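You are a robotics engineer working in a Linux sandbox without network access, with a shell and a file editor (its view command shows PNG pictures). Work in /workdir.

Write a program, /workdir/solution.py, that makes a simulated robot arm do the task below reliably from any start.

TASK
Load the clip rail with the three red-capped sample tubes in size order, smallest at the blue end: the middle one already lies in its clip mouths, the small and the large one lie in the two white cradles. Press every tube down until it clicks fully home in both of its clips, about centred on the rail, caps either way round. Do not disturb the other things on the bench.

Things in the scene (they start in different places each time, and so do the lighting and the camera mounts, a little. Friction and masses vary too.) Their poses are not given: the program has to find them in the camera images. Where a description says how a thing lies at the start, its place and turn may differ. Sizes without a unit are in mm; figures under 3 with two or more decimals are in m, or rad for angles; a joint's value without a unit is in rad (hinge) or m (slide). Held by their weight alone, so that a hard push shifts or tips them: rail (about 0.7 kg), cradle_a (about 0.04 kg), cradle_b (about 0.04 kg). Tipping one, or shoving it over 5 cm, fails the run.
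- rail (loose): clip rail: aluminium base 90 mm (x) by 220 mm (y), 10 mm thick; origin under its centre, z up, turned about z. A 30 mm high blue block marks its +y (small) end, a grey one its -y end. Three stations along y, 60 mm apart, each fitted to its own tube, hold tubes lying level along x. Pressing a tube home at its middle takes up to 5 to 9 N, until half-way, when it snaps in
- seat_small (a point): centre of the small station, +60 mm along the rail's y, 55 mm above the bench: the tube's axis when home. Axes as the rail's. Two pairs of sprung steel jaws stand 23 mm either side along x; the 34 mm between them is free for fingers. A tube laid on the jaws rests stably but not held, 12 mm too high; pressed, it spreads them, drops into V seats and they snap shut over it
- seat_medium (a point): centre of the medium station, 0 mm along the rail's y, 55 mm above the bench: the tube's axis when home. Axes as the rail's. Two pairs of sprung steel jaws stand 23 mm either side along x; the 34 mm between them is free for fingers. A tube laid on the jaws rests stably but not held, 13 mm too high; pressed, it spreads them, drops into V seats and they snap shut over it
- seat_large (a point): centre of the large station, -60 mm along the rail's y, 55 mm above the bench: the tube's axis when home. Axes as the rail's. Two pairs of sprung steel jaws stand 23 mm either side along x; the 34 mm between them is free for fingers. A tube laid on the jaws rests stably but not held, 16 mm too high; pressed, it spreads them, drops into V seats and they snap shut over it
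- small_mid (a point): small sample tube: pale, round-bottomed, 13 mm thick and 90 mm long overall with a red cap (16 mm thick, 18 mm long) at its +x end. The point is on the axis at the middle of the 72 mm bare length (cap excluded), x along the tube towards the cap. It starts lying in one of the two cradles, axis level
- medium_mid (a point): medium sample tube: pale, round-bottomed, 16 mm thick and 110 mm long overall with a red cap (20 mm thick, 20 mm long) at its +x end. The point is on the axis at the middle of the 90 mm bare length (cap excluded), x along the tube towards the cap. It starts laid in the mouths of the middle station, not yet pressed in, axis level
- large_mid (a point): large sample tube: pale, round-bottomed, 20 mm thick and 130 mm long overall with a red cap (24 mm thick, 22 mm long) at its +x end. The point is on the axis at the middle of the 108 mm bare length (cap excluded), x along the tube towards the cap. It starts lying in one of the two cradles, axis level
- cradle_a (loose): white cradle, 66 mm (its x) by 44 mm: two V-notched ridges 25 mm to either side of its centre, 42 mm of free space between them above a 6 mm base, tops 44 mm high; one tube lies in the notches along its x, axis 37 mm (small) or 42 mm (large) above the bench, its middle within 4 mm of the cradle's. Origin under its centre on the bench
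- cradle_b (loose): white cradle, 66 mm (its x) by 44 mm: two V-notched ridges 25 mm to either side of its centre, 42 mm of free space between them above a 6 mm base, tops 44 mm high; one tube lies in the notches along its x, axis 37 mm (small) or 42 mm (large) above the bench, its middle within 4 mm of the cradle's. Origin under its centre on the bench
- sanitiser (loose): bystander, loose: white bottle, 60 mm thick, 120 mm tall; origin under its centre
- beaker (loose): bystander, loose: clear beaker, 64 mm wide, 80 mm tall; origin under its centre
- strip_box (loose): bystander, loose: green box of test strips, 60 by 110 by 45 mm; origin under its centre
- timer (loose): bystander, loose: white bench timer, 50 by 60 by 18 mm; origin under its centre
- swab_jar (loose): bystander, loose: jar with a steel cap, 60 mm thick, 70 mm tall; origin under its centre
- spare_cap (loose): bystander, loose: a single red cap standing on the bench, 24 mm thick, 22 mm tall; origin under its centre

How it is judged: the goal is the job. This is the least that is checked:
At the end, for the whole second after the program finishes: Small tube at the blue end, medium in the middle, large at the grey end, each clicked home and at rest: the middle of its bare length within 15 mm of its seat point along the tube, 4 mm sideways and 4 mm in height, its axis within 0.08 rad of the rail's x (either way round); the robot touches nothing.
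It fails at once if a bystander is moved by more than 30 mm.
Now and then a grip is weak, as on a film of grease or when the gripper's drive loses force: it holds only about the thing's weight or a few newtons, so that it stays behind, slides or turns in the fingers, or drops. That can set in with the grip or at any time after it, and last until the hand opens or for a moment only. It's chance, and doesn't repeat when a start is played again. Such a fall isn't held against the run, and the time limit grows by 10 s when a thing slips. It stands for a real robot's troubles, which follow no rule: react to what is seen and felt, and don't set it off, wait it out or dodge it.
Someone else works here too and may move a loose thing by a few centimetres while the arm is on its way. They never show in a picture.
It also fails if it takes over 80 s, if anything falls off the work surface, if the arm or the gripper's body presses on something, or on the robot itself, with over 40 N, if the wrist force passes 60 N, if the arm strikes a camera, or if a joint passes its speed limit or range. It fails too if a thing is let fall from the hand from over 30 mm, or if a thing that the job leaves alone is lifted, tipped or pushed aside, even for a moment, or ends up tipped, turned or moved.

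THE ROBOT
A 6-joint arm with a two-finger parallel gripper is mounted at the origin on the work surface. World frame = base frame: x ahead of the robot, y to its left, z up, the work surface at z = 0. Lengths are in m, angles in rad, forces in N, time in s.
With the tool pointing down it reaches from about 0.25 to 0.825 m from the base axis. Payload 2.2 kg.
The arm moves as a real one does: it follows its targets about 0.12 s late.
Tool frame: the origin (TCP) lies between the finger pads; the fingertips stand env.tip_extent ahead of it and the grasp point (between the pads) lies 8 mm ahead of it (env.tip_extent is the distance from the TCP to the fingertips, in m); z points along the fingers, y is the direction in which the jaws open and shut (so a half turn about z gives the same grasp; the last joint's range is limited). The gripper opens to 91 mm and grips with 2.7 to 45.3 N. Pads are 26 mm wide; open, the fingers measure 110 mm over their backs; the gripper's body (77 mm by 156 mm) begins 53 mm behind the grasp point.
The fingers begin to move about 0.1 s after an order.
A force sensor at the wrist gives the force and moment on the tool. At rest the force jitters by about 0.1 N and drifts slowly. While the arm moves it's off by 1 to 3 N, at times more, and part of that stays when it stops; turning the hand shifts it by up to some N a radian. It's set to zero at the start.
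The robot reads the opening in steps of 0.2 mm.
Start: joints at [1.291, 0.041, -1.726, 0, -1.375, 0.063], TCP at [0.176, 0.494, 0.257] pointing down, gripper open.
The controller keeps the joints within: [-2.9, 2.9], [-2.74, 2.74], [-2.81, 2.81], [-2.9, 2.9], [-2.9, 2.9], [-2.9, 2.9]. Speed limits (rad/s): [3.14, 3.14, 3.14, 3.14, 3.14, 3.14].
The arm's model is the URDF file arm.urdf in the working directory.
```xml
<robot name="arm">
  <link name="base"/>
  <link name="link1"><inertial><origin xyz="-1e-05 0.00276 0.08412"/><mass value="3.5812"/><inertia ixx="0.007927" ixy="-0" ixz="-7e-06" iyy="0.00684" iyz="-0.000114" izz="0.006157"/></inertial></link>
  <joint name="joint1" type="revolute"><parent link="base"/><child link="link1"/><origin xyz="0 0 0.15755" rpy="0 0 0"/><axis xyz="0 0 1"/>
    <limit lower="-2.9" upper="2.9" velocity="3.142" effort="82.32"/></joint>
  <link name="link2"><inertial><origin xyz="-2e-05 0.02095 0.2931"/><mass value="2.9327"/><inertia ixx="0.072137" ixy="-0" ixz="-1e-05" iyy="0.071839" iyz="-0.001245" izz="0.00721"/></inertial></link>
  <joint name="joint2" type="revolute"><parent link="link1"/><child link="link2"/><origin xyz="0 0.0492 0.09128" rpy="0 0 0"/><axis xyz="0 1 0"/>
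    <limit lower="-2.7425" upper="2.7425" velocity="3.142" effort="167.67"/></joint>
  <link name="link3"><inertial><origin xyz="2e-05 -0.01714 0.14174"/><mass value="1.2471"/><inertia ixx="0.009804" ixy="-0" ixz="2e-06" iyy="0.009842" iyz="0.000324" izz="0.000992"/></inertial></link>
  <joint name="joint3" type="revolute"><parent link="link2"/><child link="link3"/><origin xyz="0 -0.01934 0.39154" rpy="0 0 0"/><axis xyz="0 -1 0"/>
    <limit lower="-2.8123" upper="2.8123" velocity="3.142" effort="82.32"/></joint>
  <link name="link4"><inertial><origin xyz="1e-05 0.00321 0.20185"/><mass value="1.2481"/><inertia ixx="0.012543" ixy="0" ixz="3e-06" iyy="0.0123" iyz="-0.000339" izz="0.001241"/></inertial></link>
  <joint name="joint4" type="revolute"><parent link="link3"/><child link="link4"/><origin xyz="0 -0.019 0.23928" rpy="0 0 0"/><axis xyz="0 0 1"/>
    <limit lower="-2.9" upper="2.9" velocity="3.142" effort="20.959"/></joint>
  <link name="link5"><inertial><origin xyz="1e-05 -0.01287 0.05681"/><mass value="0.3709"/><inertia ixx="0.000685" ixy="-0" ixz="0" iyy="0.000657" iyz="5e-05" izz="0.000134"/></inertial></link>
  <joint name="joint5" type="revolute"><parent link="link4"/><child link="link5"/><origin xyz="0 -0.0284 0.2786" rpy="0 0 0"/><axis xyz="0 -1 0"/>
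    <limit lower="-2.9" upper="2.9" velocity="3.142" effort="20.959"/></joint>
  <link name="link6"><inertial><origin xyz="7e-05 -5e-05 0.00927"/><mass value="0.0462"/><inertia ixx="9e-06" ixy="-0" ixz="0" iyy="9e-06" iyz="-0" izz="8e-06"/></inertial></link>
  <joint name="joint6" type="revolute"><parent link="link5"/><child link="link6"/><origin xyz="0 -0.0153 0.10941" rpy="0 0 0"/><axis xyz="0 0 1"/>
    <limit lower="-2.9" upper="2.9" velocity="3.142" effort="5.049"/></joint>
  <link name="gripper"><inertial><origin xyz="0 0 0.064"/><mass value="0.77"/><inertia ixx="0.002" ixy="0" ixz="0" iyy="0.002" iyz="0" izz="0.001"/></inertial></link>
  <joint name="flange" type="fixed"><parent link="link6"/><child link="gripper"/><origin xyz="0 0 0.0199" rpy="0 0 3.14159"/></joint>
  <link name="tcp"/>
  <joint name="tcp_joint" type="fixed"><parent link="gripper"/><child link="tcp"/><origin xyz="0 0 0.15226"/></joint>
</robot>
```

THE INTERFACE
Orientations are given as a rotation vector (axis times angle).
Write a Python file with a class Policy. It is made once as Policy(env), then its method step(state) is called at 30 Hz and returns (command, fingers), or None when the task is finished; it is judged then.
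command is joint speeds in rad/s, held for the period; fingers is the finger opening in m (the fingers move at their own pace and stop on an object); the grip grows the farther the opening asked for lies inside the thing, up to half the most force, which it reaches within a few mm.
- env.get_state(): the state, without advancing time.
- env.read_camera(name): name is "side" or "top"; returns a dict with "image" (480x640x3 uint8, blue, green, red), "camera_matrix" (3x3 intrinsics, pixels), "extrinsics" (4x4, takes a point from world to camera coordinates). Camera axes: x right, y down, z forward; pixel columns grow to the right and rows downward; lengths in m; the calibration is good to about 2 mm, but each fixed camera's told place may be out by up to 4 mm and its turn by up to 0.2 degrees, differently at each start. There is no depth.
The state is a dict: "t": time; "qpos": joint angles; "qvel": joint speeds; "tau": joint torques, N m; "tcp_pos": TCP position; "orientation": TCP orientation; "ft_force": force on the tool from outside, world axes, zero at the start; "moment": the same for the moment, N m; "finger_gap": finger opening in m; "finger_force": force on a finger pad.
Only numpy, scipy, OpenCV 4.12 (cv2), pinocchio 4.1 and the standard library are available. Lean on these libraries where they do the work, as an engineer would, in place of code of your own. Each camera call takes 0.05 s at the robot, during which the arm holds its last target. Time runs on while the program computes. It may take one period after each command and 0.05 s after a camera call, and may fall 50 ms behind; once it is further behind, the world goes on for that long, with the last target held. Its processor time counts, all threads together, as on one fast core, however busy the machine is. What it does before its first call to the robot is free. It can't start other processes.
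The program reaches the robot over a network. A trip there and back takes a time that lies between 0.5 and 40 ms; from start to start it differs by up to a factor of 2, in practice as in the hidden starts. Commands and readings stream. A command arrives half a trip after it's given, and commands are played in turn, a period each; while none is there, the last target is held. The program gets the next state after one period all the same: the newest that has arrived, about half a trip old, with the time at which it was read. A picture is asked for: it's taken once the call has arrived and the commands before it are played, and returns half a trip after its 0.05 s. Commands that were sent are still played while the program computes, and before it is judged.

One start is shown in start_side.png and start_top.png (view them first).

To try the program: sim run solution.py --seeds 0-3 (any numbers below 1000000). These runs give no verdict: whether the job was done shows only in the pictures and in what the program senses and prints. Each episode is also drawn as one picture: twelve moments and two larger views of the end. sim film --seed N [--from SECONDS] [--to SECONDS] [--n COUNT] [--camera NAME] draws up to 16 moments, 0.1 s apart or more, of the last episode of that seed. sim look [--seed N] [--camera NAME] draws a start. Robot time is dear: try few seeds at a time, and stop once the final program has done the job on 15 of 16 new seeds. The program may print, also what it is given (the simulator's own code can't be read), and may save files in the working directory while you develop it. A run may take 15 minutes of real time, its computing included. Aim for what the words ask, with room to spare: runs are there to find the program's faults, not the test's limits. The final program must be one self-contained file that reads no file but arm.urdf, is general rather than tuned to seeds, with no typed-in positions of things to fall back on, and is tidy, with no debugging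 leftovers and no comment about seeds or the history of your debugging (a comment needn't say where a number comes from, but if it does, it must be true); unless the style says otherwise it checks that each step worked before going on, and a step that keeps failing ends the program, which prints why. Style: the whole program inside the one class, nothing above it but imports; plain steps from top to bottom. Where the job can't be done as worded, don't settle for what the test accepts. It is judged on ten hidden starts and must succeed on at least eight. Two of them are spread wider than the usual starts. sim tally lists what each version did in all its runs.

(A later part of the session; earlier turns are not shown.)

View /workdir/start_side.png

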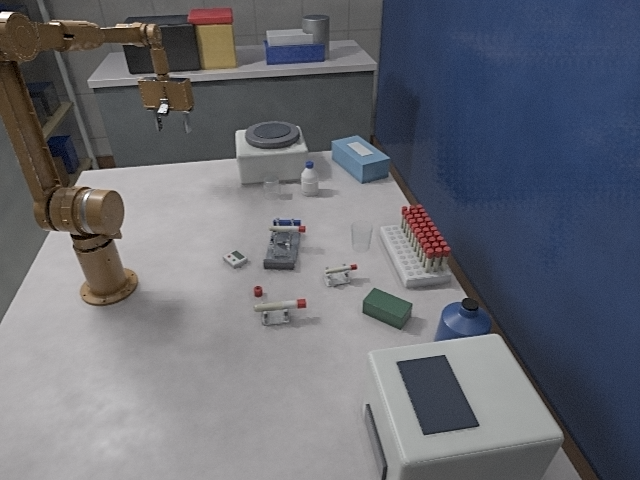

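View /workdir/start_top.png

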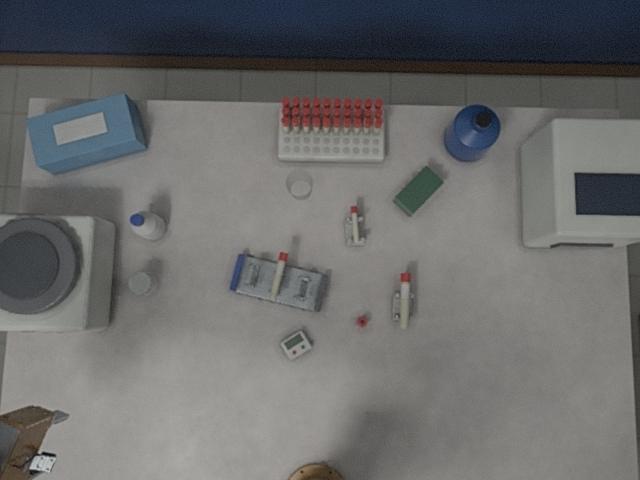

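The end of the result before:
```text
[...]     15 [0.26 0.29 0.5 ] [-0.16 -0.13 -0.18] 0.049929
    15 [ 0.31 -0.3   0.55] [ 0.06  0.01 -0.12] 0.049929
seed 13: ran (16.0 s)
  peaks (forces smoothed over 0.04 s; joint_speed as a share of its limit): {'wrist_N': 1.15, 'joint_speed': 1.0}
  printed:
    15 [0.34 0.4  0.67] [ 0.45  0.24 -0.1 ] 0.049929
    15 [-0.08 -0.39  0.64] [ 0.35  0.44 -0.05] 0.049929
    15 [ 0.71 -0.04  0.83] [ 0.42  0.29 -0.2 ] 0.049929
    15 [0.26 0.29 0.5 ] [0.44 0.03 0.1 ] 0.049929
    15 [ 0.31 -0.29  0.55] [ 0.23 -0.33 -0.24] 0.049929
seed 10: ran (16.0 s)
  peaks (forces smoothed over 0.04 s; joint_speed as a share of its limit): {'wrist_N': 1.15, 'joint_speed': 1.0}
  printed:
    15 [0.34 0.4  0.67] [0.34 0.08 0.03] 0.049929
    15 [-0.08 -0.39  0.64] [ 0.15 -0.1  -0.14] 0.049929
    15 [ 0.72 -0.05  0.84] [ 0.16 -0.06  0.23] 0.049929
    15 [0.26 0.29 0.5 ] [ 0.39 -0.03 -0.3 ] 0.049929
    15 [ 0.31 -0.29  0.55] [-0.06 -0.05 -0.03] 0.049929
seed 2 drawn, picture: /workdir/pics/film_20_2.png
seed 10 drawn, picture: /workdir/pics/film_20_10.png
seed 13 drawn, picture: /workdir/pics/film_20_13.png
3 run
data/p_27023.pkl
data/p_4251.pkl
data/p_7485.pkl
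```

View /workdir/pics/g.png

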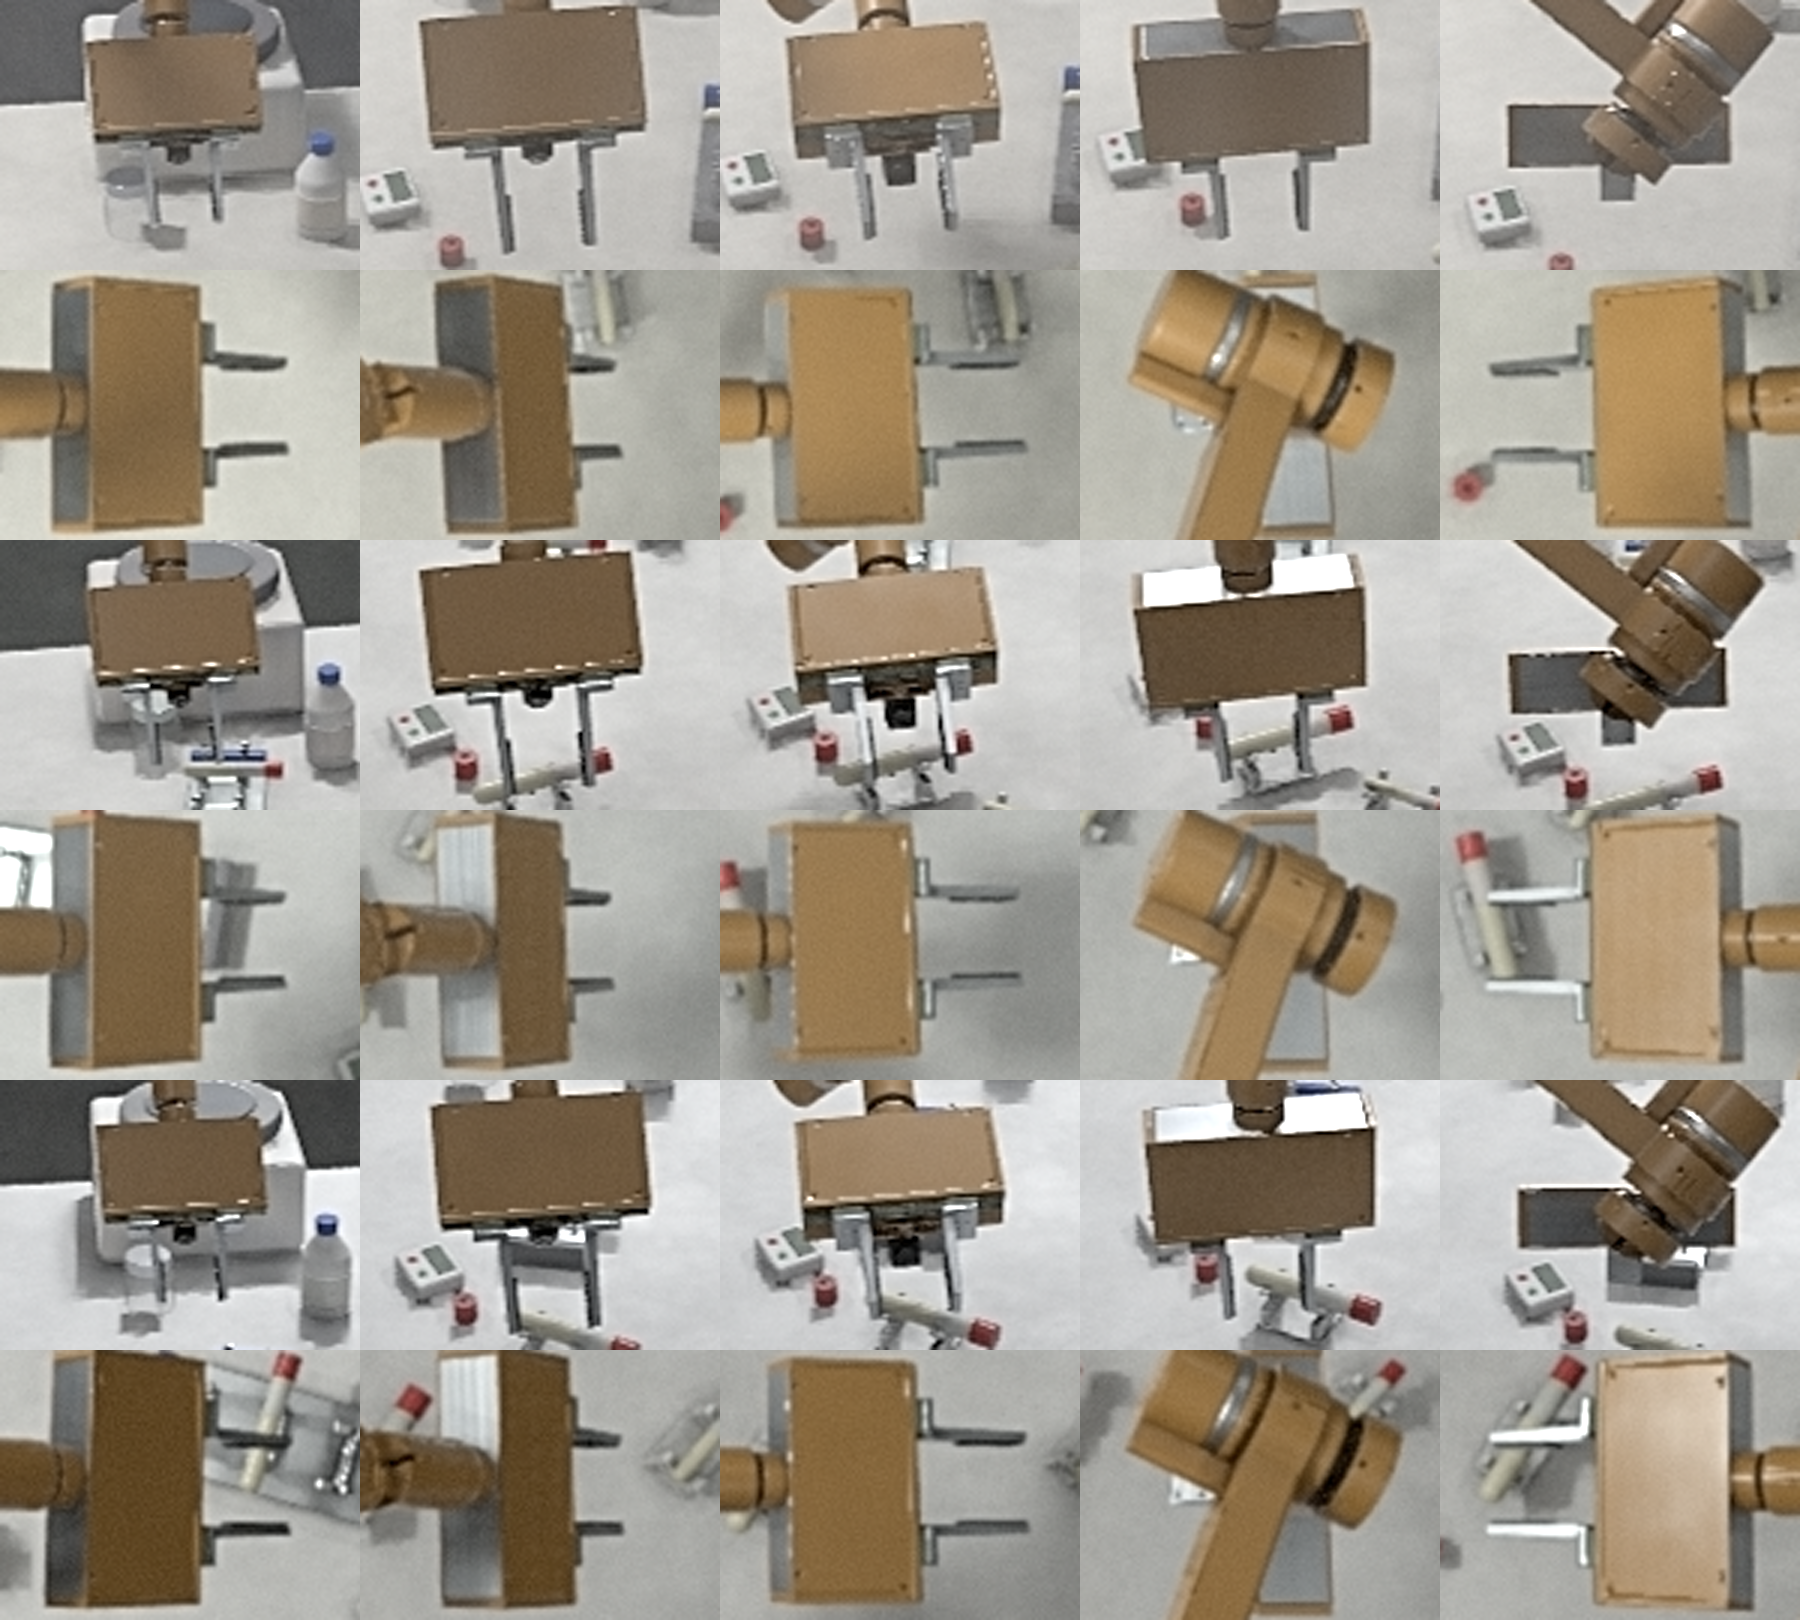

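```bash
cd /workdir; cat > fitbox.py <<'E'
from lib import *
import glob
from scipy.optimize import least_squares
from scipy.ndimage import map_coordinates, gaussian_filter1d
def proj(P,X):
    u=np.asarray(X)@P[:,:3].T+P[:,3]; return u[...,:2]/u[...,2:]
def segs(g):
    x,w,z0,z1=g
    S=[]
    for s in(1,-1):
        S+=[[(x,s*w,-.112),(x,s*w,-.062)],[(x,s*.03,z0),(x,s*.062,z0)],[(x,s*.05,z1),(x,s*.068,z1)]]
    return np.array(S)
g0=np.array([.02,.078,-.126,-.05])
obs=[]
for k,g in enumerate(sorted(glob.glob('data/p_*'))):
  D=pickle.load(open(g,'rb'))
  for ci,c in enumerate(('side','top')):
    for j in ((1,2,3,4),(1,2,3,5))[ci]:
        d=D[j];f=d[c][0];P=f['camera_matrix']@f['extrinsics'][:3];a=avg(d,c);br=a[...,2]-a[...,0]
        R=cv2.Rodrigues(d['st']['orientation'])[0];p=d['st']['tcp_pos']
        U=proj(P,segs(g0)@R.T+p);cen=U.mean((0,1));o=[]
        for i,(A,B) in enumerate(U):
            n=np.array([A[1]-B[1],B[0]-A[0]]);n/=np.linalg.norm(n);n*=np.sign(n@(A-cen))
            t=np.arange(-9,9,.05);pts=np.linspace(A,B,16)[:,None]+t[:,None]*n
            pr=map_coordinates(br,[pts[...,1],pts[...,0]],order=1).mean(0)
            gr=-gaussian_filter1d(pr,16,order=1);e=t[gr.argmax()];o.append(e)
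            obs.append((k,ci,j,i,f,R,p,(A+B)/2+e*n,n))
        print(k,c,j,np.array(o))
def res(x):
    S=segs(x[:4]).mean(1);r=[]
    for k,ci,j,i,f,R,p,u,n in obs:
        e=x[6:].reshape(-1,2,6)[k,ci];P=f['camera_matrix']@np.c_[cv2.Rodrigues(e[:3]*.002)[0],e[3:]*.0025]@f['extrinsics']
        r.append(((u-proj(P,R@S[i]+p))@n-x[4+ci])/.2)
    return np.r_[r,x[6:]]
s=least_squares(res,np.r_[g0,np.zeros(38)],loss='soft_l1',x_scale='jac')
print(s.x[:6]);print(s.x[6:].reshape(-1,6));print((s.fun[:len(obs)]*.2).reshape(-1,6).round(2))
E
python3 fitbox.py
```

```text
0 side 1 [ 0.1   7.8  -6.6  -0.3   7.85 -6.8 ]
0 side 2 [-0.2   7.65 -7.65 -0.3  -8.05 -7.65]
0 side 3 [ 0.    7.8  -7.05 -0.25  7.85 -7.1 ]
0 side 4 [ 0.15  7.65 -6.85 -0.8   7.9  -6.85]
0 top 1 [ 0.8   7.9  -6.05 -1.45  7.85 -6.5 ]
0 top 2 [ 0.7   7.55 -4.05 -1.7   7.45 -4.1 ]
0 top 3 [ 0.8   7.8  -7.25 -1.35  7.9  -7.25]
0 top 5 [-1.6   7.8  -5.85  1.3   7.85 -6.05]
1 side 1 [ 0.25  7.65 -5.05 -0.4   7.65 -4.9 ]
1 side 2 [ 0.2   7.85 -6.85 -0.65  7.9  -6.7 ]
1 side 3 [ 0.4   7.55 -4.8  -0.65  7.55 -5.25]
1 side 4 [ 0.6   7.8  -4.75 -0.9   7.7  -4.85]
1 top 1 [-1.9   8.05 -7.2   0.9  -0.8  -7.15]
1 top 2 [-1.55  7.6  -4.7   0.5   7.6  -4.65]
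1 top 3 [-1.2   7.8  -7.5   1.2   8.1  -7.45]
1 top 5 [ 1.1   7.8  -4.7  -0.85  7.85 -4.85]
2 side 1 [-1.8   7.65 -5.35  1.4   7.7  -5.55]
2 side 2 [-2.25  7.85 -7.5   1.55  8.   -7.5 ]
2 side 3 [-2.    7.65 -6.1   1.75  7.7  -6.15]
2 side 4 [-2.05  7.9  -5.85  1.4   7.85 -5.75]
2 top 1 [-1.4   7.85 -6.5   0.2   7.85 -6.15]
2 top 2 [-1.    7.25 -3.75  0.2   7.1  -3.65]
2 top 3 [-0.75  7.95 -7.    0.45  7.9  -7.  ]
2 top 5 [ 0.35  3.1  -6.2  -0.35 -5.25 -6.45]
[ 0.0185  0.0731 -0.1362 -0.0682  2.1524  2.2659]
[[ 4.8479 -0.1193  0.0996 -0.3626  2.3964  1.4769]
 [-0.4025 -0.2077  0.0507 -0.3253  0.6239  0.0391]
 [ 1.4457 -0.1807 -0.0926 -0.4027  0.3197 -0.8625]
 [ 0.4439 -0.2471  0.7499 -0.82   -0.5752  0.0708]
 [ 2.9571  0.8027 -0.1088  0.7858  1.0295  0.3226]
 [ 0.2405  0.648   0.3664 -0.9089 -0.3183  0.0943]]
[[ -0.4   -0.12  -0.07  -0.48  -0.06  -0.33]
 [ -0.13  -0.74   0.36   0.19 -16.41   0.26]
 [ -0.05   0.88  -1.28  -0.06   0.94  -1.39]
 [  0.48  -0.51  -0.13  -0.05  -0.23  -0.22]
 [ -0.01  -0.05   0.06   0.12  -0.    -0.54]
 [ -0.06   0.94  -0.28  -0.02   0.9   -0.43]
 [ -0.09  -0.36   0.02   0.08  -0.18  -0.14]
 [ -0.15   0.84  -0.11   0.41   0.79  -0.11]
 [ -0.72   0.71   0.4   -0.35   0.74   0.49]
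 [ -0.36   0.03   0.35  -0.02   0.11   0.4 ]
 [ -0.25   1.39   0.1   -0.23   1.41  -0.41]
 [  0.19   0.12   1.17  -0.06   0.06   0.98]
 [ -0.08  -0.62  -0.47   0.02  -9.34  -0.61]
 [  0.1    0.39  -0.44   0.02   0.53  -0.57]
 [  0.19  -0.96   0.26   0.39  -0.52   0.09]
 [  0.26   1.58   0.33   0.52   1.64   0.23]
 [ -0.65   0.33   0.5   -0.55   0.38   0.25]
 [ -0.3   -0.25   0.08  -0.08  -0.07  -0.02]
 [ -0.21   1.11  -0.77  -0.08   1.17  -0.89]
 [  0.15  -0.03   0.46  -0.03  -0.05   0.47]
 [ -0.19  -0.2   -0.25  -0.06  -0.08  -0.09]
 [  0.1    0.62   0.01   0.19   0.58  -0.05]
 [  0.19  -0.23   0.33   0.19  -0.16   0.12]
 [  0.1   -4.07  -0.18   0.63 -12.46  -0.3 ]]
```

```bash
cd /workdir; sed -i 's/-.126,-.05\]/-.15,-.068]/; s/-.112),(x,s\*w,-.062)/-.135),(x,s*w,-.083)/' fitbox.py; python3 fitbox.py
```

```text
0 side 1 [ 0.15  2.   -0.1  -0.3   2.35 -0.45]
0 side 2 [-0.3   2.6  -0.4  -0.35  2.6  -0.7 ]
0 side 3 [ 0.   2.5 -0.7 -0.3  2.7 -0.9]
0 side 4 [ 0.    2.8  -0.2  -0.75  2.7  -0.35]
0 top 1 [ 0.8   1.65  1.05 -1.5   1.25  0.45]
0 top 2 [ 0.7   1.7   0.5  -1.7   1.55  0.35]
0 top 3 [ 0.75  1.65  0.8  -1.3   1.55  0.65]
0 top 5 [-1.5   0.2   2.35  1.3   0.05  2.35]
1 side 1 [ 0.4   0.75  1.3  -0.35  0.8   1.4 ]
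1 side 2 [ 0.15  0.8   1.4  -0.65  7.25  1.4 ]
1 side 3 [ 0.45  0.95  1.55 -0.65  0.95  0.95]
1 side 4 [ 0.65  0.4   1.8  -0.9   0.1   1.6 ]
1 top 1 [-1.8   3.05 -0.45  0.85  2.9  -0.45]
1 top 2 [-1.5   2.4  -0.35  0.6   2.2  -0.35]
1 top 3 [-1.1   2.55 -0.05  1.2   2.35 -0.05]
1 top 5 [ 1.   -0.5   3.5  -0.85 -0.7   3.5 ]
2 side 1 [-1.8   1.15  0.95  1.4   1.4   0.7 ]
2 side 2 [-2.3   1.65  0.65  1.5   1.65  0.3 ]
2 side 3 [-2.1   1.55  0.25  1.7   1.4   0.05]
2 side 4 [-2.1   1.35  0.75  1.35  1.    0.7 ]
2 top 1 [-1.4   1.35  0.8   0.15  1.35  1.  ]
2 top 2 [-0.9   0.7   0.85  0.25  0.45  0.85]
2 top 3 [-0.75  1.1   1.5   0.45  1.05  1.3 ]
2 top 5 [ 0.4   0.95  2.15 -0.3   0.9   2.15]
[ 0.0207  0.0765 -0.1512 -0.066   0.4193  0.481 ]
[[ 0.1628  0.177  -0.6812 -0.4639 -1.4103  0.1764]
 [-0.3679 -0.0186  0.0968 -0.5337  0.6803  0.3337]
 [-0.1643  0.2354 -0.2176 -0.6246  0.1048 -0.5487]
 [ 0.3752 -0.2931  0.6321 -1.1702 -0.6431 -0.7125]
 [ 0.0391  1.2536 -0.3478  0.4422 -0.6761  0.7627]
 [ 0.2011 -0.4751  0.3883  0.0904 -0.3352 -0.574 ]]
[[ 0.02 -0.22  0.12  0.05  0.1  -0.17]
 [-0.25 -0.13 -0.02  0.12 -0.16 -0.26]
 [ 0.01 -0.09  0.02 -0.06  0.08 -0.12]
 [ 0.18  0.23  0.18 -0.09  0.1   0.09]
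 [-0.03  0.19  0.19  0.   -0.18 -0.42]
 [-0.16  0.3   0.06 -0.12  0.16 -0.1 ]
 [-0.13 -0.1   0.07  0.14 -0.18 -0.08]
 [-0.13  0.14 -0.01  0.41  0.   -0.06]
 [ 0.03 -0.02  0.07  0.14  0.01  0.2 ]
 [-0.23 -0.02 -0.16  0.09  6.42 -0.12]
 [ 0.09  0.15  0.39  0.02  0.14 -0.18]
 [ 0.24 -0.08  0.16 -0.1  -0.4   0.  ]
 [-0.16  0.05  0.06 -0.06 -0.02 -0.02]
 [-0.07  0.14  0.   -0.04  0.03 -0.09]
 [ 0.18 -0.11  0.04  0.36 -0.23 -0.04]
 [ 0.06  0.22  0.27  0.34  0.1   0.14]
 [-0.03 -0.08  0.24 -0.07  0.14  0.04]
 [-0.17  0.07 -0.04  0.    0.05 -0.35]
 [-0.05  0.02 -0.07  0.13 -0.15 -0.24]
 [ 0.18 -0.02  0.06 -0.1  -0.39  0.04]
 [-0.47 -0.07 -0.21 -0.26 -0.03 -0.04]
 [-0.1  -0.02 -0.27 -0.07 -0.23 -0.3 ]
 [ 0.02 -0.15  0.16  0.12 -0.16 -0.07]
 [ 0.06  0.2   0.28  0.49  0.18  0.2 ]]
```

```bash
cd /workdir; python3 - <<'E'
from lib import *
R=[]
for k in (0,5,8,10,11,12):
  d=load(k);row=[]
  for c,(y0,y1,x0,x1) in (('top',(100,380,130,540)),('side',(140,420,190,460))):
    a=np.mean([f['image'] for f in d[c][:2]],0).astype('f4'); w=np.median(a[200:400:4,150:450:4].reshape(-1,3),0); a=a/w
    b,g,r=cv2.split(a); red=r-g-2*abs(g-b); yel=np.minimum(r,g)-b-abs(r-g)
    row+=[red[y0:y1,x0:x1]*400+40,yel[y0:y1,x0:x1]*1000+40]
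    print(k,c,w)
  R.append(np.hstack(row))
cv2.imwrite('pics/z.png',np.vstack(R).clip(0,255).astype('u1'))
d=load(1);a=avg(d,'top');print(a[255:320:2,380].round())
a=avg(d,'side');print(a[290,270:330:2].round())
E
```

View /workdir/pics/z.png

```text
0 top [125. 131. 129.]
0 side [139. 142. 142.]
5 top [140.5 146.  144.5]
5 side [154.  155.5 154. ]
8 top [134.  143.  142.5]
8 side [142.5 148.  147. ]
10 top [137.5 144.5 144. ]
10 side [135.5 138.5 139.5]
11 top [144. 152. 151.]
11 side [145.5 148.5 148.5]
12 top [135.  140.  136.5]
12 side [138.5 141.  139.5]
[[132. 134. 134.]
 [129. 130. 140.]
 [ 78.  79. 113.]
 [ 48.  49. 109.]
 [ 51.  52. 122.]
 [ 48.  50. 117.]
 [ 65.  71. 119.]
 [127. 134. 154.]
 [139. 145. 148.]
 [145. 150. 148.]
 [142. 146. 144.]
 [146. 150. 148.]
 [144. 148. 147.]
 [142. 147. 146.]
 [139. 148. 148.]
 [136. 150. 150.]
 [132. 148. 148.]
 [129. 145. 145.]
 [127. 144. 144.]
 [124. 140. 141.]
 [123. 138. 139.]
 [122. 137. 138.]
 [123. 138. 139.]
 [124. 138. 138.]
 [124. 139. 139.]
 [122. 136. 136.]
 [120. 134. 134.]
 [119. 131. 131.]
 [120. 130. 130.]
 [104. 112. 111.]
 [106. 110. 109.]
 [119. 122. 120.]
 [124. 126. 124.]]
[[ 37.  36.  54.]
 [ 53.  53.  69.]
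 [109. 108. 118.]
 [111. 112. 116.]
 [131. 134. 135.]
 [148. 153. 154.]
 [150. 155. 156.]
 [138. 144. 145.]
 [138. 144. 146.]
 [138. 146. 147.]
 [144. 153. 154.]
 [143. 152. 153.]
 [142. 151. 152.]
 [139. 149. 151.]
 [138. 148. 150.]
 [131. 140. 142.]
 [126. 134. 136.]
 [127. 132. 132.]
 [122. 124. 124.]
 [118. 117. 118.]
 [106. 106. 106.]
 [105. 105. 106.]
 [110. 110. 112.]
 [108. 109. 119.]
 [ 54.  56.  80.]
 [ 40.  40.  74.]
 [ 47.  46.  79.]
 [ 56.  55.  78.]
 [151. 150. 160.]
 [164. 163. 166.]]
```

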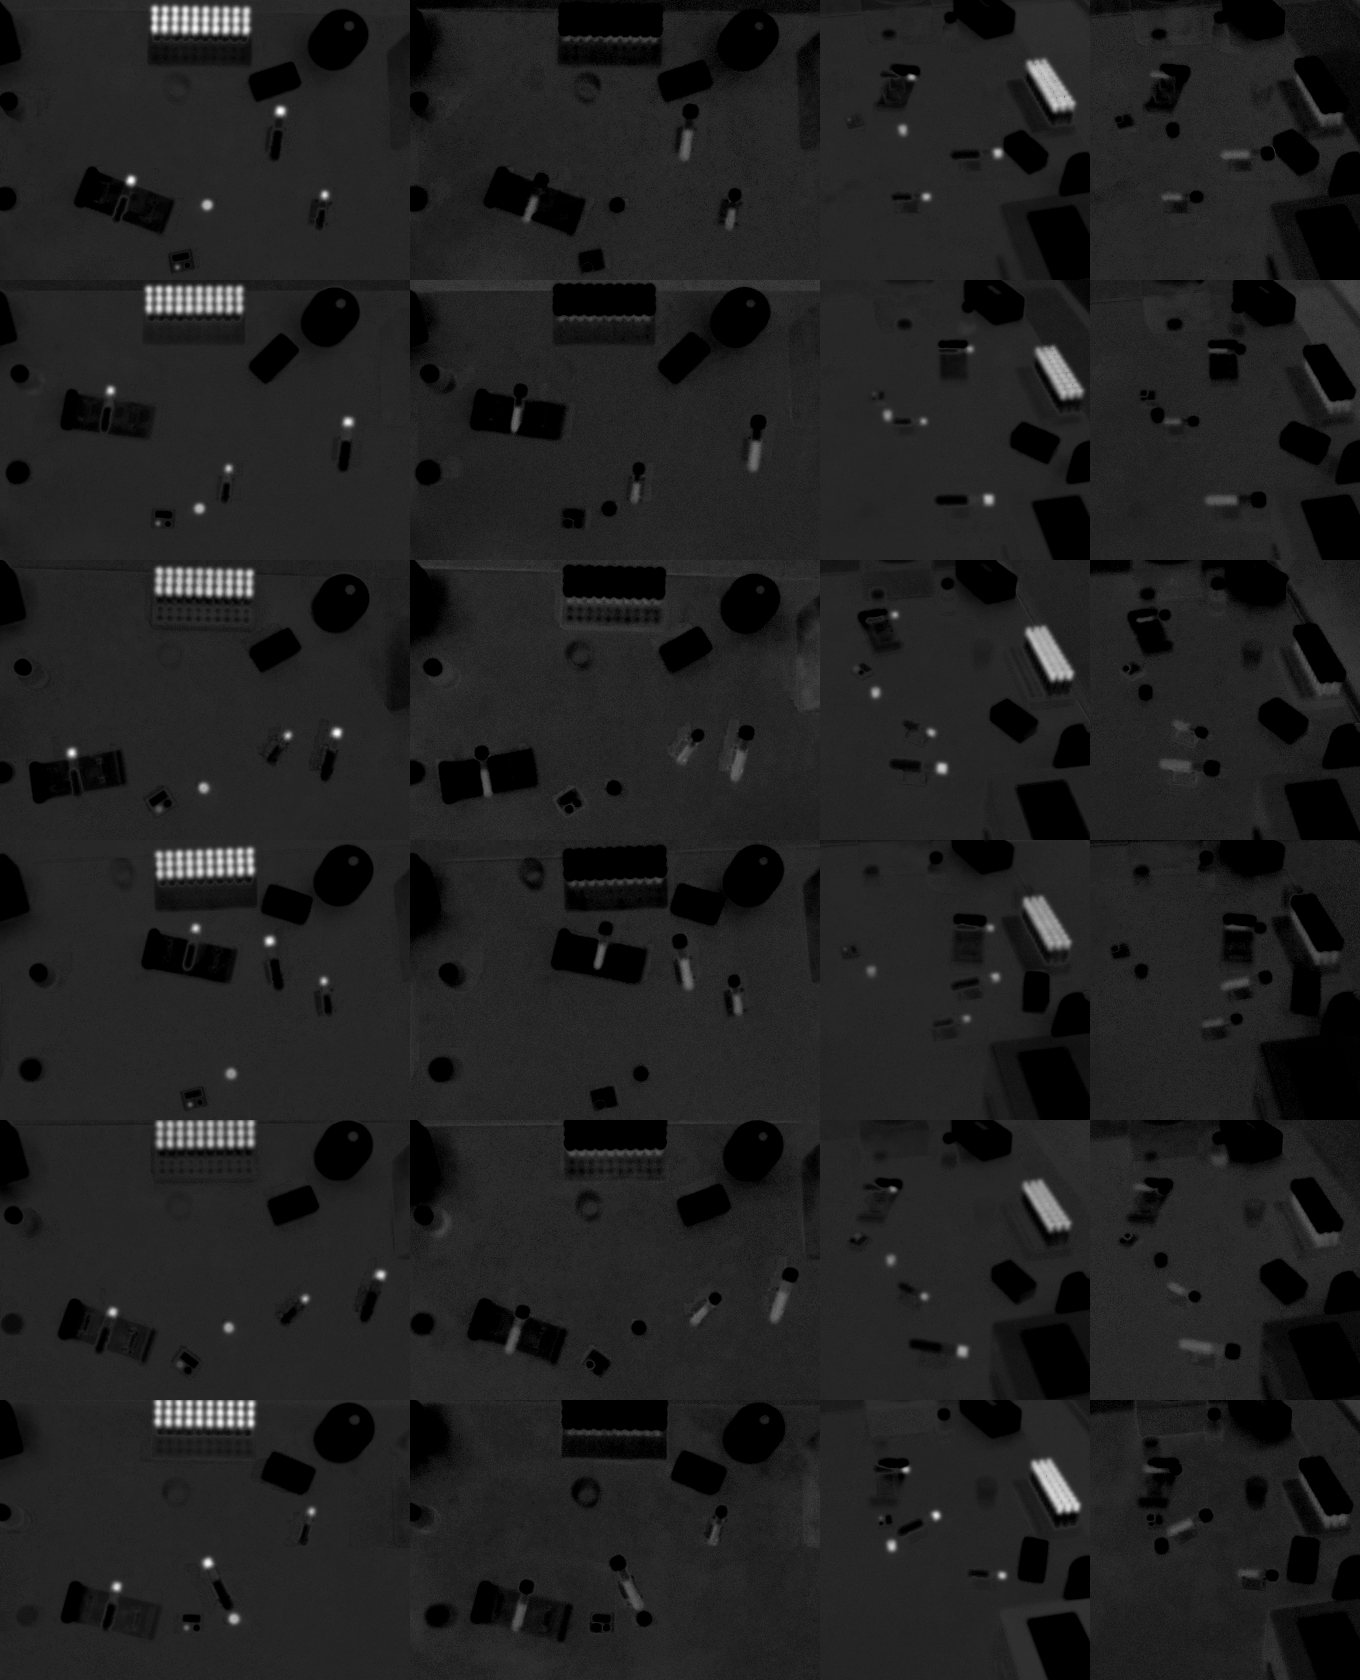

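```bash
cd /workdir; cat > solution.py <<'E'
import cv2
import numpy as np
import pinocchio as pin
from scipy import ndimage
from scipy.optimize import least_squares
from scipy.spatial.transform import Rotation


class Policy:
    """Loads three sample tubes into the clip rail: lay each in its clip mouths, press it home.

    The steps are generators that yield one command per control period; job() is the plan.
    A pose is [x, y, z, yaw, rise]: a point, the heading of an x axis and its angle above level.
    The point is the hand's grasp point, the middle of a tube's bare length or the rail's origin.
    """

    class Abort(Exception):
        """The job cannot go on."""

    class Retry(Exception):
        """A step did not work: look again and start the tube over."""

    DT = 1 / 30
    ATTEMPTS = 6
    JOINT_SPEED = 2.2
    GRASP_AHEAD = 0.008      # from the TCP to the grasp point
    TRAVEL_Z = 0.145         # fingertips and a held tube clear the tallest loose thing
    SEAT_Z = 0.055
    BLUE_BLOCK = np.array([0.0, 0.104, 0.020])   # its centre in the rail's frame
    # Plain broad face of the hand's body in the hand's frame: x, half width, upper z, lower z.
    HAND_FACE = (0.0207, 0.0765, 0.1592, 0.0740)
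    TUBES = {
        "medium": dict(r=0.008, bare=0.090, cap_r=0.010, cap=0.020, station=0.0, mouth=0.013, start_z=0.068),
        "small": dict(r=0.0065, bare=0.072, cap_r=0.008, cap=0.018, station=0.06, mouth=0.012, start_z=0.037),
        "large": dict(r=0.010, bare=0.108, cap_r=0.012, cap=0.022, station=-0.06, mouth=0.016, start_z=0.042),
    }

    def __init__(self, env):
        cv2.setNumThreads(1)
        self.env = env
        self.model = pin.buildModelFromUrdf("arm.urdf")
        self.data = self.model.createData()
        self.tcp = self.model.getFrameId("tcp")
        self.tip = env.tip_extent - self.GRASP_AHEAD
        self.correction = {"top": np.eye(4), "side": np.eye(4)}
        self.view = {}
        self.tube = {}
        self.rail = None
        self.steps = self.job()

    def step(self, state):
        self.state = state
        try:
            return next(self.steps, None)
        except (self.Abort, self.Retry) as why:
            self.say(f"giving up: {why}")
            return None

    def say(self, text):
        print(f"{self.state['t']:5.1f} s  {text}")

#JOB
    # ------------------------------------------------------------------ cameras

    def look(self, cameras=("top", "side"), frames=2):
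        """Take pictures and turn them into colour maps, white-balanced on the bench."""
        for name in cameras:
            shots = [self.env.read_camera(name) for _ in range(frames)]
            image = sum(shot["image"].astype(np.float32) for shot in shots)
            white = np.median(image[200:400:4, 150:450:4], axis=(0, 1))
            b, g, r = (channel / w for channel, w in zip(cv2.split(image), white))
            K, E = shots[0]["camera_matrix"], self.correction[name] @ shots[0]["extrinsics"]
            self.view[name] = dict(
                K=K, E=E, P=K @ E[:3], eye=np.linalg.inv(E)[:3, 3], grey=g, brown=r - b, blue=b - g,
                yellow=cv2.GaussianBlur(np.clip(np.minimum(r, g) - b - 1.5 * abs(r - g), -0.01, 0.1), (0, 0), 0.6),
                spots=self.red_spots(r - g, r - g - 2 * np.maximum(g - b, 0)))

    @staticmethod
    def red_spots(redness, pure_red):
        """Sub-pixel centres of the red patches that are small enough to be one cap."""
        count, labels, stats, _ = cv2.connectedComponentsWithStats((pure_red > 0.08).astype(np.uint8))
        spots = []
        for i in range(1, count):
            x, y, w, h, area = stats[i]
            if 12 <= area <= 300:
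                patch = redness[y:y + h, x:x + w] * (labels[y:y + h, x:x + w] == i)
                row, column = ndimage.center_of_mass(np.clip(patch / patch.max() - 0.3, 0, 0.35))
                spots.append((x + column, y + row))
        return np.reshape(spots, (-1, 2))

    @staticmethod
    def project(P, points):
        h = np.asarray(points) @ P[:, :3].T + P[:, 3]
        return h[..., :2] / h[..., 2:]

    def on_plane(self, camera, pixels, point, normal=(0, 0, 1)):
        """Where the pixels' rays meet the plane through point."""
        view = self.view[camera]
        rays = np.insert(pixels, 2, 1, axis=-1) @ np.linalg.inv(view["P"][:, :3]).T
        return view["eye"] + rays * np.asarray((point - view["eye"]) @ normal / (rays @ normal))[..., None]

    def sample(self, camera, colour, points):
        """A colour map's values where the world points appear."""
        uv = self.project(self.view[camera]["P"], points)
        return ndimage.map_coordinates(self.view[camera][colour], [uv[..., 1], uv[..., 0]], order=1)

    def hand_edges(self, camera):
        """Edges of the hand's brown face: (true middle, middle as seen, outward direction)."""
        x, w, upper, lower = self.HAND_FACE
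        origin, axes = self.hand()
        shifts = np.arange(-0.013, 0.013, 0.0001)
        edges = []
        for s in (1, -1):
            for a, b, out in (((x, s * w, lower + 0.015), (x, s * w, upper - 0.015), (0, s, 0)),
                              ((x, s * 0.030, upper), (x, s * 0.062, upper), (0, 0, 1)),
                              ((x, s * 0.035, lower), (x, s * 0.065, lower), (0, 0, -1))):
                line, out = origin + np.linspace(a, b, 16) @ axes.T, axes @ out
                profile = np.median(self.sample(camera, "brown", line[:, None] + shifts[:, None] * out), axis=0)
                i = ndimage.gaussian_filter1d(profile, 18, order=1, mode="nearest").argmin()
                if profile[:i + 1].max() - profile[i:].min() > 0.08:
                    edges.append((line.mean(0), line.mean(0) + shifts[i] * out, out))
        return edges

    def fit_camera(self, camera, edges):
        """Correct the camera's told pose so that the hand appears where the joints say it is."""
        if len(edges) < 8:
            raise self.Abort(f"the {camera} camera does not see the hand")
        view = self.view[camera]
        true, seen, out = np.transpose(edges, (1, 0, 2))
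        pixels = self.project(view["P"], seen)
        normals = self.project(view["P"], seen + 0.001 * out) - pixels
        normals /= np.linalg.norm(normals, axis=1, keepdims=True)

        def correction(x):
            return pin.SE3(pin.exp3(0.002 * x[:3]), 0.0025 * x[3:6]).homogeneous

        def residuals(x):
            expected = self.project(view["K"] @ (correction(x) @ view["E"])[:3], true)
            bleed = 0.45 + 0.2 * x[6]      # pixels by which colour spreads past an edge
            return np.r_[(np.sum((pixels - expected) * normals, axis=1) - bleed) / 0.2, x]

        fit = least_squares(residuals, np.zeros(7), loss="soft_l1")
        fit = least_squares(residuals, fit.x, loss="cauchy", f_scale=2.0)
        if np.median(abs(fit.fun[:len(edges)])) > 4:
            raise self.Abort(f"the {camera} camera's view of the hand does not fit the arm's pose")
        self.correction[camera] = correction(fit.x)
        print("DBG cal", camera, fit.x.round(1), (fit.fun[:len(edges)] * .2).round(2))

    # ------------------------------------------------------------------ finding things

    def cap_of(self, name, pose):
        size = self.TUBES[name]
        return self.place(pose, [(size["bare"] + size["cap"]) / 2, 0, 0])

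    def red_centre(self, camera, name, pose):
        """Centre of the red that the camera sees of a cap: the tube covers part of its inner face."""
        size, cap, axis = self.TUBES[name], self.cap_of(name, pose), self.axes(pose)[:, 0]
        ray = cap - self.view[camera]["eye"]
        slant = max(ray @ axis / np.linalg.norm(ray), 0)
        covered = np.pi * size["r"] ** 2 * slant
        whole = 2 * size["cap_r"] * size["cap"] * np.sqrt(1 - slant ** 2) + np.pi * size["cap_r"] ** 2 * slant
        return cap + axis * size["cap"] / 2 * covered / (whole - covered)

    def nearest_spot(self, camera, point):
        """The red spot nearest to where the point appears, and its distance in pixels."""
        view = self.view[camera]
        distances = np.linalg.norm(view["spots"] - self.project(view["P"], point), axis=1)
        return (view["spots"][distances.argmin()], distances.min()) if len(distances) else (None, np.inf)

    def body_match(self, camera, name, cap, yaws, rises):
        """Of the given directions from a cap, the one that looks most like the tube's body
        (white next to the cap, yellowish below): (correlation, yaw, rise)."""
        size = self.TUBES[name]
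        yaws, rises = (a.ravel() for a in np.meshgrid(yaws, rises))
        axis = np.c_[np.cos(yaws) * np.cos(rises), np.sin(yaws) * np.cos(rises), np.sin(rises)]
        across = np.cross(axis, cap - self.view[camera]["eye"])
        across /= np.linalg.norm(across, axis=1, keepdims=True)
        u, v = (a.ravel() for a in np.meshgrid(np.arange(0.010, 0.125, 0.003), np.linspace(-0.016, 0.016, 17)))
        inside = np.minimum(size["r"] - np.hypot(v, np.maximum(u - size["bare"] + size["r"], 0)), u - 0.33 * size["bare"])
        template = np.clip(inside / 0.006, -0.5, 0.5)
        template -= template.mean()
        points = cap - axis[:, None] * (u + size["cap"] / 2)[:, None] + across[:, None] * v[:, None]
        seen = self.sample(camera, "yellow", points)
        scores = seen @ template / len(u) / template.std() / np.hypot(seen.std(axis=1), 0.008)
        best = scores.argmax()
        return scores[best], yaws[best], rises[best]

    def caps_in_space(self, spot):
        """The places above the bench where a top-view spot pairs with a spot of the side view."""
        ray = np.array([self.on_plane("top", spot, (0, 0, z)) for z in (0.0, 0.11)])
        low, high = self.project(self.view["side"]["P"], ray)
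        caps = []
        for other in self.view["side"]["spots"]:
            if np.linalg.norm(other - (low + high) / 2) < np.linalg.norm(high - low) / 2:
                h = cv2.triangulatePoints(self.view["top"]["P"], self.view["side"]["P"], spot, other).ravel()
                if self.nearest_spot("side", h[:3] / h[3])[1] < self.PAIR:
                    caps.append(h[:3] / h[3])
        return caps
    PAIR = 1.2

    def fit_tube(self, name, spot, cap, yaw, stereo):
        """Refine the pose of a tube whose cap shows at this top-view spot: (match, pose)."""
        rise = 0.0
        for span in (0.12, 0.03):
            if stereo:
                level = self.body_match("side", name, cap, yaw, np.linspace(-0.05, 0.05, 5))[0]
                tilted, _, rise = self.body_match("side", name, cap, yaw, np.linspace(-0.9, 0.9, 61))
                rise = rise if tilted > max(level + 0.2, 0.5) else 0.0
            match, yaw, _ = self.body_match("top", name, cap, yaw + np.linspace(-span, span, 21), rise)
            pose = np.r_[cap, yaw, rise]
            pose[:3] += cap - self.cap_of(name, pose)
        red = self.red_centre("top", name, pose)
        pose[:3] += self.on_plane("top", spot, red) - red
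        return match, pose

    def find_tube(self, name):
        """Locate a tube in the last pictures, wherever it lies."""
        size, last = self.TUBES[name], self.tube.get(name)
        found = []
        for spot in self.view["top"]["spots"]:
            caps = self.caps_in_space(spot)
            height = size["start_z"] if last is None else last[2]
            for cap in caps or [self.on_plane("top", spot, (0, 0, height))]:
                if not 0.2 < np.hypot(*cap[:2]) < 0.9 or (last is None and abs(cap[2] - height) > 0.015):
                    continue
                rough, yaw, _ = self.body_match("top", name, cap, np.arange(-np.pi, np.pi, 0.1), 0)
                if rough < 0.3:
                    continue
                match, pose = self.fit_tube(name, spot, cap, yaw, stereo=bool(caps))
                rival = max(self.body_match("top", other, cap, *pose[3:])[0] for other in self.TUBES if other != name)
                print("DBG cand", name, round(match, 2), round(rival, 2), pose.round(4), len(caps))
                if match > max(0.5, rival - 0.02):
                    found.append((match, pose))
        if not found:
            return False
        self.tube[name] = max(found, key=lambda f: f[0])[1]
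        return True

    def find_rail(self):
        """Locate the rail in the last top picture from its blue block and its long edges."""
        near = self.tube["medium"] if self.rail is None else self.rail
        blue = self.view["top"]["blue"]
        count, labels, stats, _ = cv2.connectedComponentsWithStats((blue > 0.13).astype(np.uint8))
        for i in range(1, count):
            x, y, w, h, area = stats[i]
            if not 100 < area < 800:
                continue
            rows, columns = np.nonzero(labels[y:y + h, x:x + w] == i)
            values = blue[y + rows, x + columns]
            weights = np.clip(values / np.percentile(values, 90) - 0.4, 0, 0.3)
            points = self.on_plane("top", np.c_[x + columns, y + rows], self.BLUE_BLOCK)[:, :2]
            block = np.average(points, axis=0, weights=weights)
            spread, directions = np.linalg.eigh(np.cov(points.T, aweights=weights))
            width, length = np.sqrt(12 * spread)
            if width > 0.035 or not 0.083 < length < 0.105 or np.linalg.norm(block - near[:2]) > 0.2:
                continue
            along = directions[:, 0] * np.sign(directions[:, 0] @ (block - near[:2]))
            yaw = np.arctan2(-along[0], along[1])
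            yaws = yaw + np.linspace(-0.04, 0.04, 41)
            rail = np.r_[block, 0, max(yaws, key=lambda a: self.edge_sharpness(np.r_[block, 0, a, 0])), 0]
            rail[:2] = self.place(rail, -self.BLUE_BLOCK)[:2]
            print("DBG rail", rail.round(4), round(rail[3] - yaw, 4), round(width, 4), round(length, 4))
            self.rail = rail
            return True
        return False

    def edge_sharpness(self, end):
        """How sharp the rail's long edges stay when averaged along a rail with its blue end here."""
        x = np.arange(0.037, 0.054, 0.001)
        grid = np.stack(np.meshgrid(np.r_[x, -x], np.arange(-0.195, -0.012, 0.003), 0.01), axis=-1)[:, :, 0]
        strips = self.sample("top", "grey", self.place(end, grid)).reshape(len(grid), 2, -1)
        return np.sum(np.clip(np.diff(strips), -0.08, 0.08).mean(axis=0) ** 2)

    # ------------------------------------------------------------------ geometry

    @staticmethod
    def axes(pose):
        return pin.rpy.rpyToMatrix(0.0, -pose[4], pose[3])

    def place(self, pose, points):
        """Points given in a pose's frame, in the world."""
        return pose[:3] + np.asarray(points) @ self.axes(pose).T
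#MOTION
E
cat > off.py <<'E'
from lib import *
import sys,time,glob,solution
Pol=solution.Policy
if not hasattr(Pol,'job'): Pol.job=lambda s:None
class Env:
    tip_extent=.019;i=0
    def read_camera(s,c): s.i+=1; return s.d[c][s.i%len(s.d[c])]
def report(p):
    t=time.process_time();p.look()
    ok=[p.find_tube(n) for n in p.TUBES]+[p.find_rail()]
    m=p.tube['medium']
    print('==',ok,'med in rail',((m[:3]-p.rail[:3])@p.axes(p.rail)*1000).round(1),round(m[3]-p.rail[3],3),'dz',[round(1000*(p.tube[n][2]-p.TUBES[n]['start_z']),1) for n in p.tube],round(time.process_time()-t,2))
for g in sorted(glob.glob('data/p_*')):
    D=pickle.load(open(g,'rb'));e=Env();p=Pol(e);ed={'top':[],'side':[]}
    for d in D[1:3]:
        e.d=d;p.look();R=cv2.Rodrigues(d['st']['orientation'])[0]
        p.hand=lambda:(d['st']['tcp_pos']+R[:,2]*.008,R*[1,-1,-1])
        for c in ed: ed[c]+=p.hand_edges(c)
    for c in ed: p.fit_camera(c,ed[c])
    e.d=D[0];report(p)
for k in range(16):
    e=Env();e.d=load(k);p=Pol(e);p.PAIR=3;print(k);report(p)
E
python3 off.py | sed 's/np.float64//g'
```

```text
DBG cal top [-0.6 -0.1  0.  -0.3  0.5  0.3  0.2] [ 0.05 -0.29 -0.02  0.02  0.14 -0.04 -0.13  0.41 -0.07 -0.05 -0.07  0.25]
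DBG cal side [ 0.2  0.1 -0.3 -0.2 -1.2  0.5  0.3] [-0.05  0.19  0.14 -0.07  0.01  0.16 -0.02 -0.01 -0.22 -0.   -0.06 -0.01]
DBG cand medium 0.91 0.69 [ 0.6762  0.0206  0.0714 -0.2326  0.    ] 1
DBG cand small 0.83 0.72 [ 0.5525 -0.3     0.0389  0.0914  0.    ] 1
DBG cand large 0.91 0.62 [ 0.6342 -0.1803  0.0449  0.1494  0.    ] 1
DBG cand large 0.47 0.83 [ 0.5323 -0.3016  0.0389  0.0884  0.    ] 1
DBG rail [ 0.6726  0.0216  0.     -0.2439  0.    ] 0.002 0.0159 0.086
== [True, True, True, True] med in rail [ 3.7 -0.1 71.4] 0.011 dz [(3.4), (1.9), (2.9)] 0.08
DBG cal top [ 0.4 -0.1  0.8 -1.2 -0.6 -0.5  0.3] [-0.22  0.1   0.24 -0.27  0.35 -0.   -0.18 -0.09  0.12 -0.25  0.2   0.09]
DBG cal side [-0.2 -0.3 -0.1 -0.1  0.1  0.  -0.2] [ 0.15  0.06 -0.09  0.2  -0.11  0.06  0.01 -0.57 -0.03 -0.01  0.06 -0.12]
DBG cand medium 0.87 0.75 [ 0.5054  0.273   0.0678 -0.1506  0.    ] 1
DBG cand small 0.82 0.66 [ 0.5579 -0.1769  0.0375 -0.6056  0.    ] 1
DBG cand large 0.39 0.82 [ 0.5412 -0.1651  0.0375 -0.6086  0.    ] 1
DBG cand large 0.89 0.63 [ 0.4524 -0.0919  0.0425  0.2554  0.    ] 1
Traceback (most recent call last):
  File "/workdir/off.py", line 20, in <module>
    e.d=D[0];report(p)
             ~~~~~~^^^
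  File "/workdir/off.py", line 12, in report
    print('==',ok,'med in rail',((m[:3]-p.rail[:3])@p.axes(p.rail)*1000).round(1),round(m[3]-p.rail[3],3),'dz',[round(1000*(p.tube[n][2]-p.TUBES[n]['start_z']),1) for n in p.tube],round(time.process_time()-t,2))
                                        ~~~~~~^^^^
TypeError: 'NoneType' object is not subscriptable
```

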